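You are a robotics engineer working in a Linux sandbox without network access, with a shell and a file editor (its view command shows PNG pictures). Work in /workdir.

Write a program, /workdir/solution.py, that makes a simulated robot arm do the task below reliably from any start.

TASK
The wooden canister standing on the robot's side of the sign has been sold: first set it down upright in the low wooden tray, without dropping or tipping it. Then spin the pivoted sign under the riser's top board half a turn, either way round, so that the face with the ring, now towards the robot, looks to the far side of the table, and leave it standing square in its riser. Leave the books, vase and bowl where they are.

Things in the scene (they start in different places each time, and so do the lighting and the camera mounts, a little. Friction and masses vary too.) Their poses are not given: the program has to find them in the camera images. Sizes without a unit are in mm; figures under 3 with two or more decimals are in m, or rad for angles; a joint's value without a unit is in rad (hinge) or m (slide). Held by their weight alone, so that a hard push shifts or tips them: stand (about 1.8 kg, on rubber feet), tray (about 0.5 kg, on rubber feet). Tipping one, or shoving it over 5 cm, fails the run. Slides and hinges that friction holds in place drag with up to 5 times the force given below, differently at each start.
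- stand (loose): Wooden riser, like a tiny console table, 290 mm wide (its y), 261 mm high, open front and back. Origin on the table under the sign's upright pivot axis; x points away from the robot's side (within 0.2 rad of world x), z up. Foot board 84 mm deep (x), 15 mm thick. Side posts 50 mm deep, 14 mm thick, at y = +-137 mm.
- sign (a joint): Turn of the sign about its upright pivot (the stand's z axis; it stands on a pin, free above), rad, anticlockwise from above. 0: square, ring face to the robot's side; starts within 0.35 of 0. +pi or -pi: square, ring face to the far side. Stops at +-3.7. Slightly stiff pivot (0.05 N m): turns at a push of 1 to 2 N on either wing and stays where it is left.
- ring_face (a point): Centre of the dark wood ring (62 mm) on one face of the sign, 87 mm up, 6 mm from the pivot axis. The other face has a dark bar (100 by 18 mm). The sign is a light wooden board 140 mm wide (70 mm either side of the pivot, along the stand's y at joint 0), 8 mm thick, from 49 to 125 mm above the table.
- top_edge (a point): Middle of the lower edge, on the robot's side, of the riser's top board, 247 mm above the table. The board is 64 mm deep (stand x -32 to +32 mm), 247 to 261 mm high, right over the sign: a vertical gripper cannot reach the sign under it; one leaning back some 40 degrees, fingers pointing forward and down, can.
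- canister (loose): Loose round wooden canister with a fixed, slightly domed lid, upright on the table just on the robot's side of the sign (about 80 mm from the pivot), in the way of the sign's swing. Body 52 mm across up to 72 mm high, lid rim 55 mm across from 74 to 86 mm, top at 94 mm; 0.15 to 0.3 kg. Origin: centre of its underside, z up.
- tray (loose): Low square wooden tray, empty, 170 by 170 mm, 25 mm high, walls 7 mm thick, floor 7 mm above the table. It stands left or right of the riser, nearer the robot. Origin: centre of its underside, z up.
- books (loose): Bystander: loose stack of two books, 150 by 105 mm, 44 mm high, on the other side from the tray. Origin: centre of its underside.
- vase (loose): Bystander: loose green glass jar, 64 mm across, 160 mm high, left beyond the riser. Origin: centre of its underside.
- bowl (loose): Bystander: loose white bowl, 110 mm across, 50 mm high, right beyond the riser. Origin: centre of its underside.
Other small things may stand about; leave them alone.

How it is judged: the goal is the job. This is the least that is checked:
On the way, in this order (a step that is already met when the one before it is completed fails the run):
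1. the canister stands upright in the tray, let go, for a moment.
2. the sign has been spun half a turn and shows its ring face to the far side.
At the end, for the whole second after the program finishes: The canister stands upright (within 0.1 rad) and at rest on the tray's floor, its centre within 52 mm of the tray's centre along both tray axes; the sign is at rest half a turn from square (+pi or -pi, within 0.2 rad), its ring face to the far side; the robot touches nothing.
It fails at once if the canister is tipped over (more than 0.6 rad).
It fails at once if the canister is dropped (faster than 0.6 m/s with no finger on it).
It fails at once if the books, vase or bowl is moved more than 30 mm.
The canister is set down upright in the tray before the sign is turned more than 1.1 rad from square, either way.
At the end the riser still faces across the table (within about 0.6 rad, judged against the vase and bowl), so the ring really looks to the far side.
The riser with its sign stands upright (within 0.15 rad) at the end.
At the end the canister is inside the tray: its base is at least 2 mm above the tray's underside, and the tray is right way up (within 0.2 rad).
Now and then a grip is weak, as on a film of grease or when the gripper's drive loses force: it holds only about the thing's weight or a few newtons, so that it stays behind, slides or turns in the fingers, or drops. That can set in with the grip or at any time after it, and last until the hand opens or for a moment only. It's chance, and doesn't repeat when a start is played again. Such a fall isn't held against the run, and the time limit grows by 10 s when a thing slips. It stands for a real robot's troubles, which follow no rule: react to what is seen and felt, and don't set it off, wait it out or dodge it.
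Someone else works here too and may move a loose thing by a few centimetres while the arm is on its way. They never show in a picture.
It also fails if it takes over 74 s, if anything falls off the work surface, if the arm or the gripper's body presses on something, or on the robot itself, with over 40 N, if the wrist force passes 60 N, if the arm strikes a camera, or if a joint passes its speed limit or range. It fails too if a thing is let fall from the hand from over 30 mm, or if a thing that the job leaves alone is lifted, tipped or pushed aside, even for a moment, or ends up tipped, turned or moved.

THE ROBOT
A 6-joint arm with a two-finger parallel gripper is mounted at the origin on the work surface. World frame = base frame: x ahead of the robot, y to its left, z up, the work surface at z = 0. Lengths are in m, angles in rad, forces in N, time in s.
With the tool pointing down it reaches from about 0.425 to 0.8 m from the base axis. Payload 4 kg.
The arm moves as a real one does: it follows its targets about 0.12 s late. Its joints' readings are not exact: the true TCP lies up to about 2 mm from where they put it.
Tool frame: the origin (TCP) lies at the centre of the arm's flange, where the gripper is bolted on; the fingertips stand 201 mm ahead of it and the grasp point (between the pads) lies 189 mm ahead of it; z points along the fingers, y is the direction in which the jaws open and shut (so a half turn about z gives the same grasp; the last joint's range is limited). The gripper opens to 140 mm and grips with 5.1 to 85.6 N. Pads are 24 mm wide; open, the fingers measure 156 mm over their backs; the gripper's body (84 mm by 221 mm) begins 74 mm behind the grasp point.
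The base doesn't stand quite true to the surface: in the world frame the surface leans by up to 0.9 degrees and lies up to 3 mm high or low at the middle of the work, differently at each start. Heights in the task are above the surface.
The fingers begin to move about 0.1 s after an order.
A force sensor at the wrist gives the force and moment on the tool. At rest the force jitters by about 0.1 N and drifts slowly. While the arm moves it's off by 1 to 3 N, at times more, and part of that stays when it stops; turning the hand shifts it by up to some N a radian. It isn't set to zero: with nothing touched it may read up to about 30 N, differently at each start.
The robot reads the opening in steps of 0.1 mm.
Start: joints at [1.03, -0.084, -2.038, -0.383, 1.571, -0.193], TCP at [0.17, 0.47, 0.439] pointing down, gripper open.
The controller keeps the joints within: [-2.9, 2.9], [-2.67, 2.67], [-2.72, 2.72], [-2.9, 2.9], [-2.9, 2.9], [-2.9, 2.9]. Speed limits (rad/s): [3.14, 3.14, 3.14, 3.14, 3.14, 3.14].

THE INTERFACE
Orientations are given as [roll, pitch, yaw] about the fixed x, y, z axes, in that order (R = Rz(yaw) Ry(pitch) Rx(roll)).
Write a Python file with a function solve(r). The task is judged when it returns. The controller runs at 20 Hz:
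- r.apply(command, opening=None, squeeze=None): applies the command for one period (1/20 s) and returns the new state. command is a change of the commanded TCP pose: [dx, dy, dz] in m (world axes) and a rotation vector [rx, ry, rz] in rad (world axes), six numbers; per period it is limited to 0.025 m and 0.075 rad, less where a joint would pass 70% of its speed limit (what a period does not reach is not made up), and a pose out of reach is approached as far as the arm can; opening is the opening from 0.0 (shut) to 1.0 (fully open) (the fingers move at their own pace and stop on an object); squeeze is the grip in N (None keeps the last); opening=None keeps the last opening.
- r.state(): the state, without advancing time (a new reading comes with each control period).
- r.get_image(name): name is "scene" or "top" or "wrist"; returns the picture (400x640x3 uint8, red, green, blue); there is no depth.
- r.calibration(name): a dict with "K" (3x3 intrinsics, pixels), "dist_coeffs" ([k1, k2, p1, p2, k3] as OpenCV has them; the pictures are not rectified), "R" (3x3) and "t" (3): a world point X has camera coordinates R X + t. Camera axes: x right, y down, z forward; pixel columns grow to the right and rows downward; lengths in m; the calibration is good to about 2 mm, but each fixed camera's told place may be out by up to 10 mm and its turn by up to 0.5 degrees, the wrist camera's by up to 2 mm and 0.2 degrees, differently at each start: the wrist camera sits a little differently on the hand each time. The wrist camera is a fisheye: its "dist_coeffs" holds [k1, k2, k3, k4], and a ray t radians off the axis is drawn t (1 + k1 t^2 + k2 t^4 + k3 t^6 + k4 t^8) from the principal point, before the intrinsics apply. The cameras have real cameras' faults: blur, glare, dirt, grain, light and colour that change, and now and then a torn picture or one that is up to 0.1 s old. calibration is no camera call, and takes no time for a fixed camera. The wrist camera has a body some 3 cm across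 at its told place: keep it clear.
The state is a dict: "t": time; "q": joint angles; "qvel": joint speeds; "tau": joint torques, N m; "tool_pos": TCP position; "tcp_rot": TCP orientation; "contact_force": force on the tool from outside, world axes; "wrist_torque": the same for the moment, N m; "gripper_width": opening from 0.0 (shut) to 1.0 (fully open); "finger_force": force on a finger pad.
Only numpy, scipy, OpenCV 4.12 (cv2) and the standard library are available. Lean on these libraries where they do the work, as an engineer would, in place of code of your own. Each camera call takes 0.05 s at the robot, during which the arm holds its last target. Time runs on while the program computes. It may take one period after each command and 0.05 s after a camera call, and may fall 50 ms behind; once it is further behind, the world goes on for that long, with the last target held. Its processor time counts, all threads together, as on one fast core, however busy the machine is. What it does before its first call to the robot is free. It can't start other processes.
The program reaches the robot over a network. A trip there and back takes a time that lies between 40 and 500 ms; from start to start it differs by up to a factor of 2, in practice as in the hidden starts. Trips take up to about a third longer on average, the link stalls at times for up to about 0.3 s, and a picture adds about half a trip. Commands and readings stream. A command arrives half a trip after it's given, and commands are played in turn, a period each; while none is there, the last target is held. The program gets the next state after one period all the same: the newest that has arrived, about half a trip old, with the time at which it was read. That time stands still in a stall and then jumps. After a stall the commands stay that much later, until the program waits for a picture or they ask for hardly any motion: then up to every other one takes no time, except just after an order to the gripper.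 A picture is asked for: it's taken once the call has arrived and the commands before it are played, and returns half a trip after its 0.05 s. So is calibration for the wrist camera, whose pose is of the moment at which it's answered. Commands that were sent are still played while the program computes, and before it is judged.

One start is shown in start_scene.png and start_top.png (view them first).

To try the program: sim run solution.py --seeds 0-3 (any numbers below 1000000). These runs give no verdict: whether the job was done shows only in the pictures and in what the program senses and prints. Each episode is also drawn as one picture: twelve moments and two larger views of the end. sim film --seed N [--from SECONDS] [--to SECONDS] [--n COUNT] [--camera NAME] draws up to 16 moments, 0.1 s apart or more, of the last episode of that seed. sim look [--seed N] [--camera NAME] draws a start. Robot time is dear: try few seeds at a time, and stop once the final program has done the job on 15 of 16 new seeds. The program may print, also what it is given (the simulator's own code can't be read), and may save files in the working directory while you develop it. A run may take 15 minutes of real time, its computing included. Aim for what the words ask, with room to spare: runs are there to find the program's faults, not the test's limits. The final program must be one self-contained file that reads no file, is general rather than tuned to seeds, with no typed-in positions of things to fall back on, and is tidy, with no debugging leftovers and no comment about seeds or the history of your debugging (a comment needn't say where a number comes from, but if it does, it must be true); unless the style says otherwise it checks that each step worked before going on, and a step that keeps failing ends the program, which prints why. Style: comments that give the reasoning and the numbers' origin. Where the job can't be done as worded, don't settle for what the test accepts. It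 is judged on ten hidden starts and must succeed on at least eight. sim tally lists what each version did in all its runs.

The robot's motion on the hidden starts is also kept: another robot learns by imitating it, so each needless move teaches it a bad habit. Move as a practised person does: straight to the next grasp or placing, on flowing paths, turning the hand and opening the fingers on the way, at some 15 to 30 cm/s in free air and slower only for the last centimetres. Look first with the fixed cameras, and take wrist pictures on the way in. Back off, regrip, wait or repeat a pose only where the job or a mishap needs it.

View /workdir/start_scene.png

View /workdir/start_top.png

```bash
cd /workdir; ls -la; sim --help; sim run --help; sim look --help; sim film --help; nproc; python3 -c "import scipy,numpy,cv2;print(scipy.__version__,numpy.__version__)"; pip list 2>/dev/null
```

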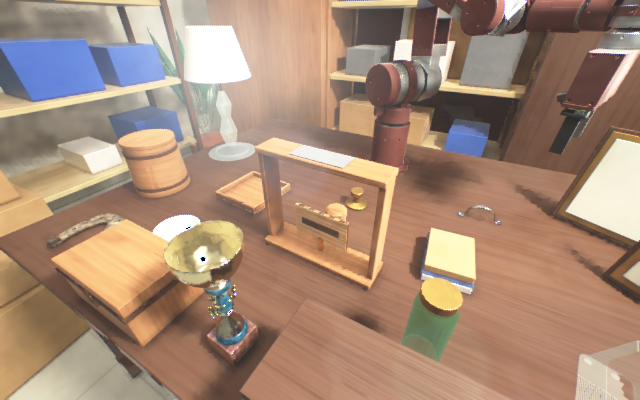

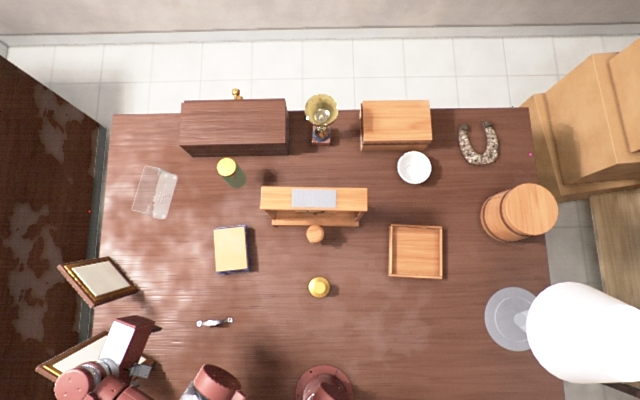

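```text
total 644
drwxr-xr-x  3 agent agent   4096 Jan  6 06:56 .
drwxr-xr-x 23 root  root    4096 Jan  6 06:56 ..
drwxr-xr-x  2 agent agent   4096 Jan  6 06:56 pics
-rw-r--r--  1 agent agent 331382 Jan  1  1970 start_scene.png
-rw-r--r--  1 agent agent 311795 Jan  1  1970 start_top.png
usage: sim [-h] {run,look,film,tally} ...

positional arguments:
  {run,look,film,tally}

options:
  -h, --help            show this help message and exit
usage: sim run [-h] [--seeds SEEDS] [--film] program

positional arguments:
  program

options:
  -h, --help     show this help message and exit
  --seeds SEEDS
  --film
usage: sim look [-h] [--seed SEED] [--camera CAMERA]

options:
  -h, --help       show this help message and exit
  --seed SEED
  --camera CAMERA
usage: sim film [-h] [--seed SEED] [--from START] [--to STOP] [--n N]
                [--camera CAMERA]

options:
  -h, --help       show this help message and exit
  --seed SEED
  --from START
  --to STOP
  --n N
  --camera CAMERA
4
1.16.1 2.3.5
```

```bash
cd /workdir; for s in 0 1 2 3 4 5; do sim look --seed $s --camera top;  done; sim look --seed 0 --camera wrist; sim look --seed 1; ls pics; sim tally
```

```text
picture: /workdir/pics/look_1.png
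picture: /workdir/pics/look_2.png
picture: /workdir/pics/look_3.png
picture: /workdir/pics/look_4.png
picture: /workdir/pics/look_5.png
picture: /workdir/pics/look_6.png
picture: /workdir/pics/look_7.png
picture: /workdir/pics/look_8.png
look_1.png
look_2.png
look_3.png
look_4.png
look_5.png
look_6.png
look_7.png
look_8.png
no runs yet
```

```bash
cd /workdir; python3 -c "
import cv2,numpy as np
im=[cv2.imread(f'pics/look_{i}.png') for i in range(1,9)]
print([i.shape for i in im])
cv2.imwrite('m.png',np.vstack([np.hstack(im[i:i+2]) for i in (0,2,4)]))
"
```

View /workdir/m.png

View /workdir/pics/look_7.png

View /workdir/pics/look_8.png

```text
[(400, 640, 3), (400, 640, 3), (400, 640, 3), (400, 640, 3), (400, 640, 3), (400, 640, 3), (400, 640, 3), (400, 640, 3)]
```

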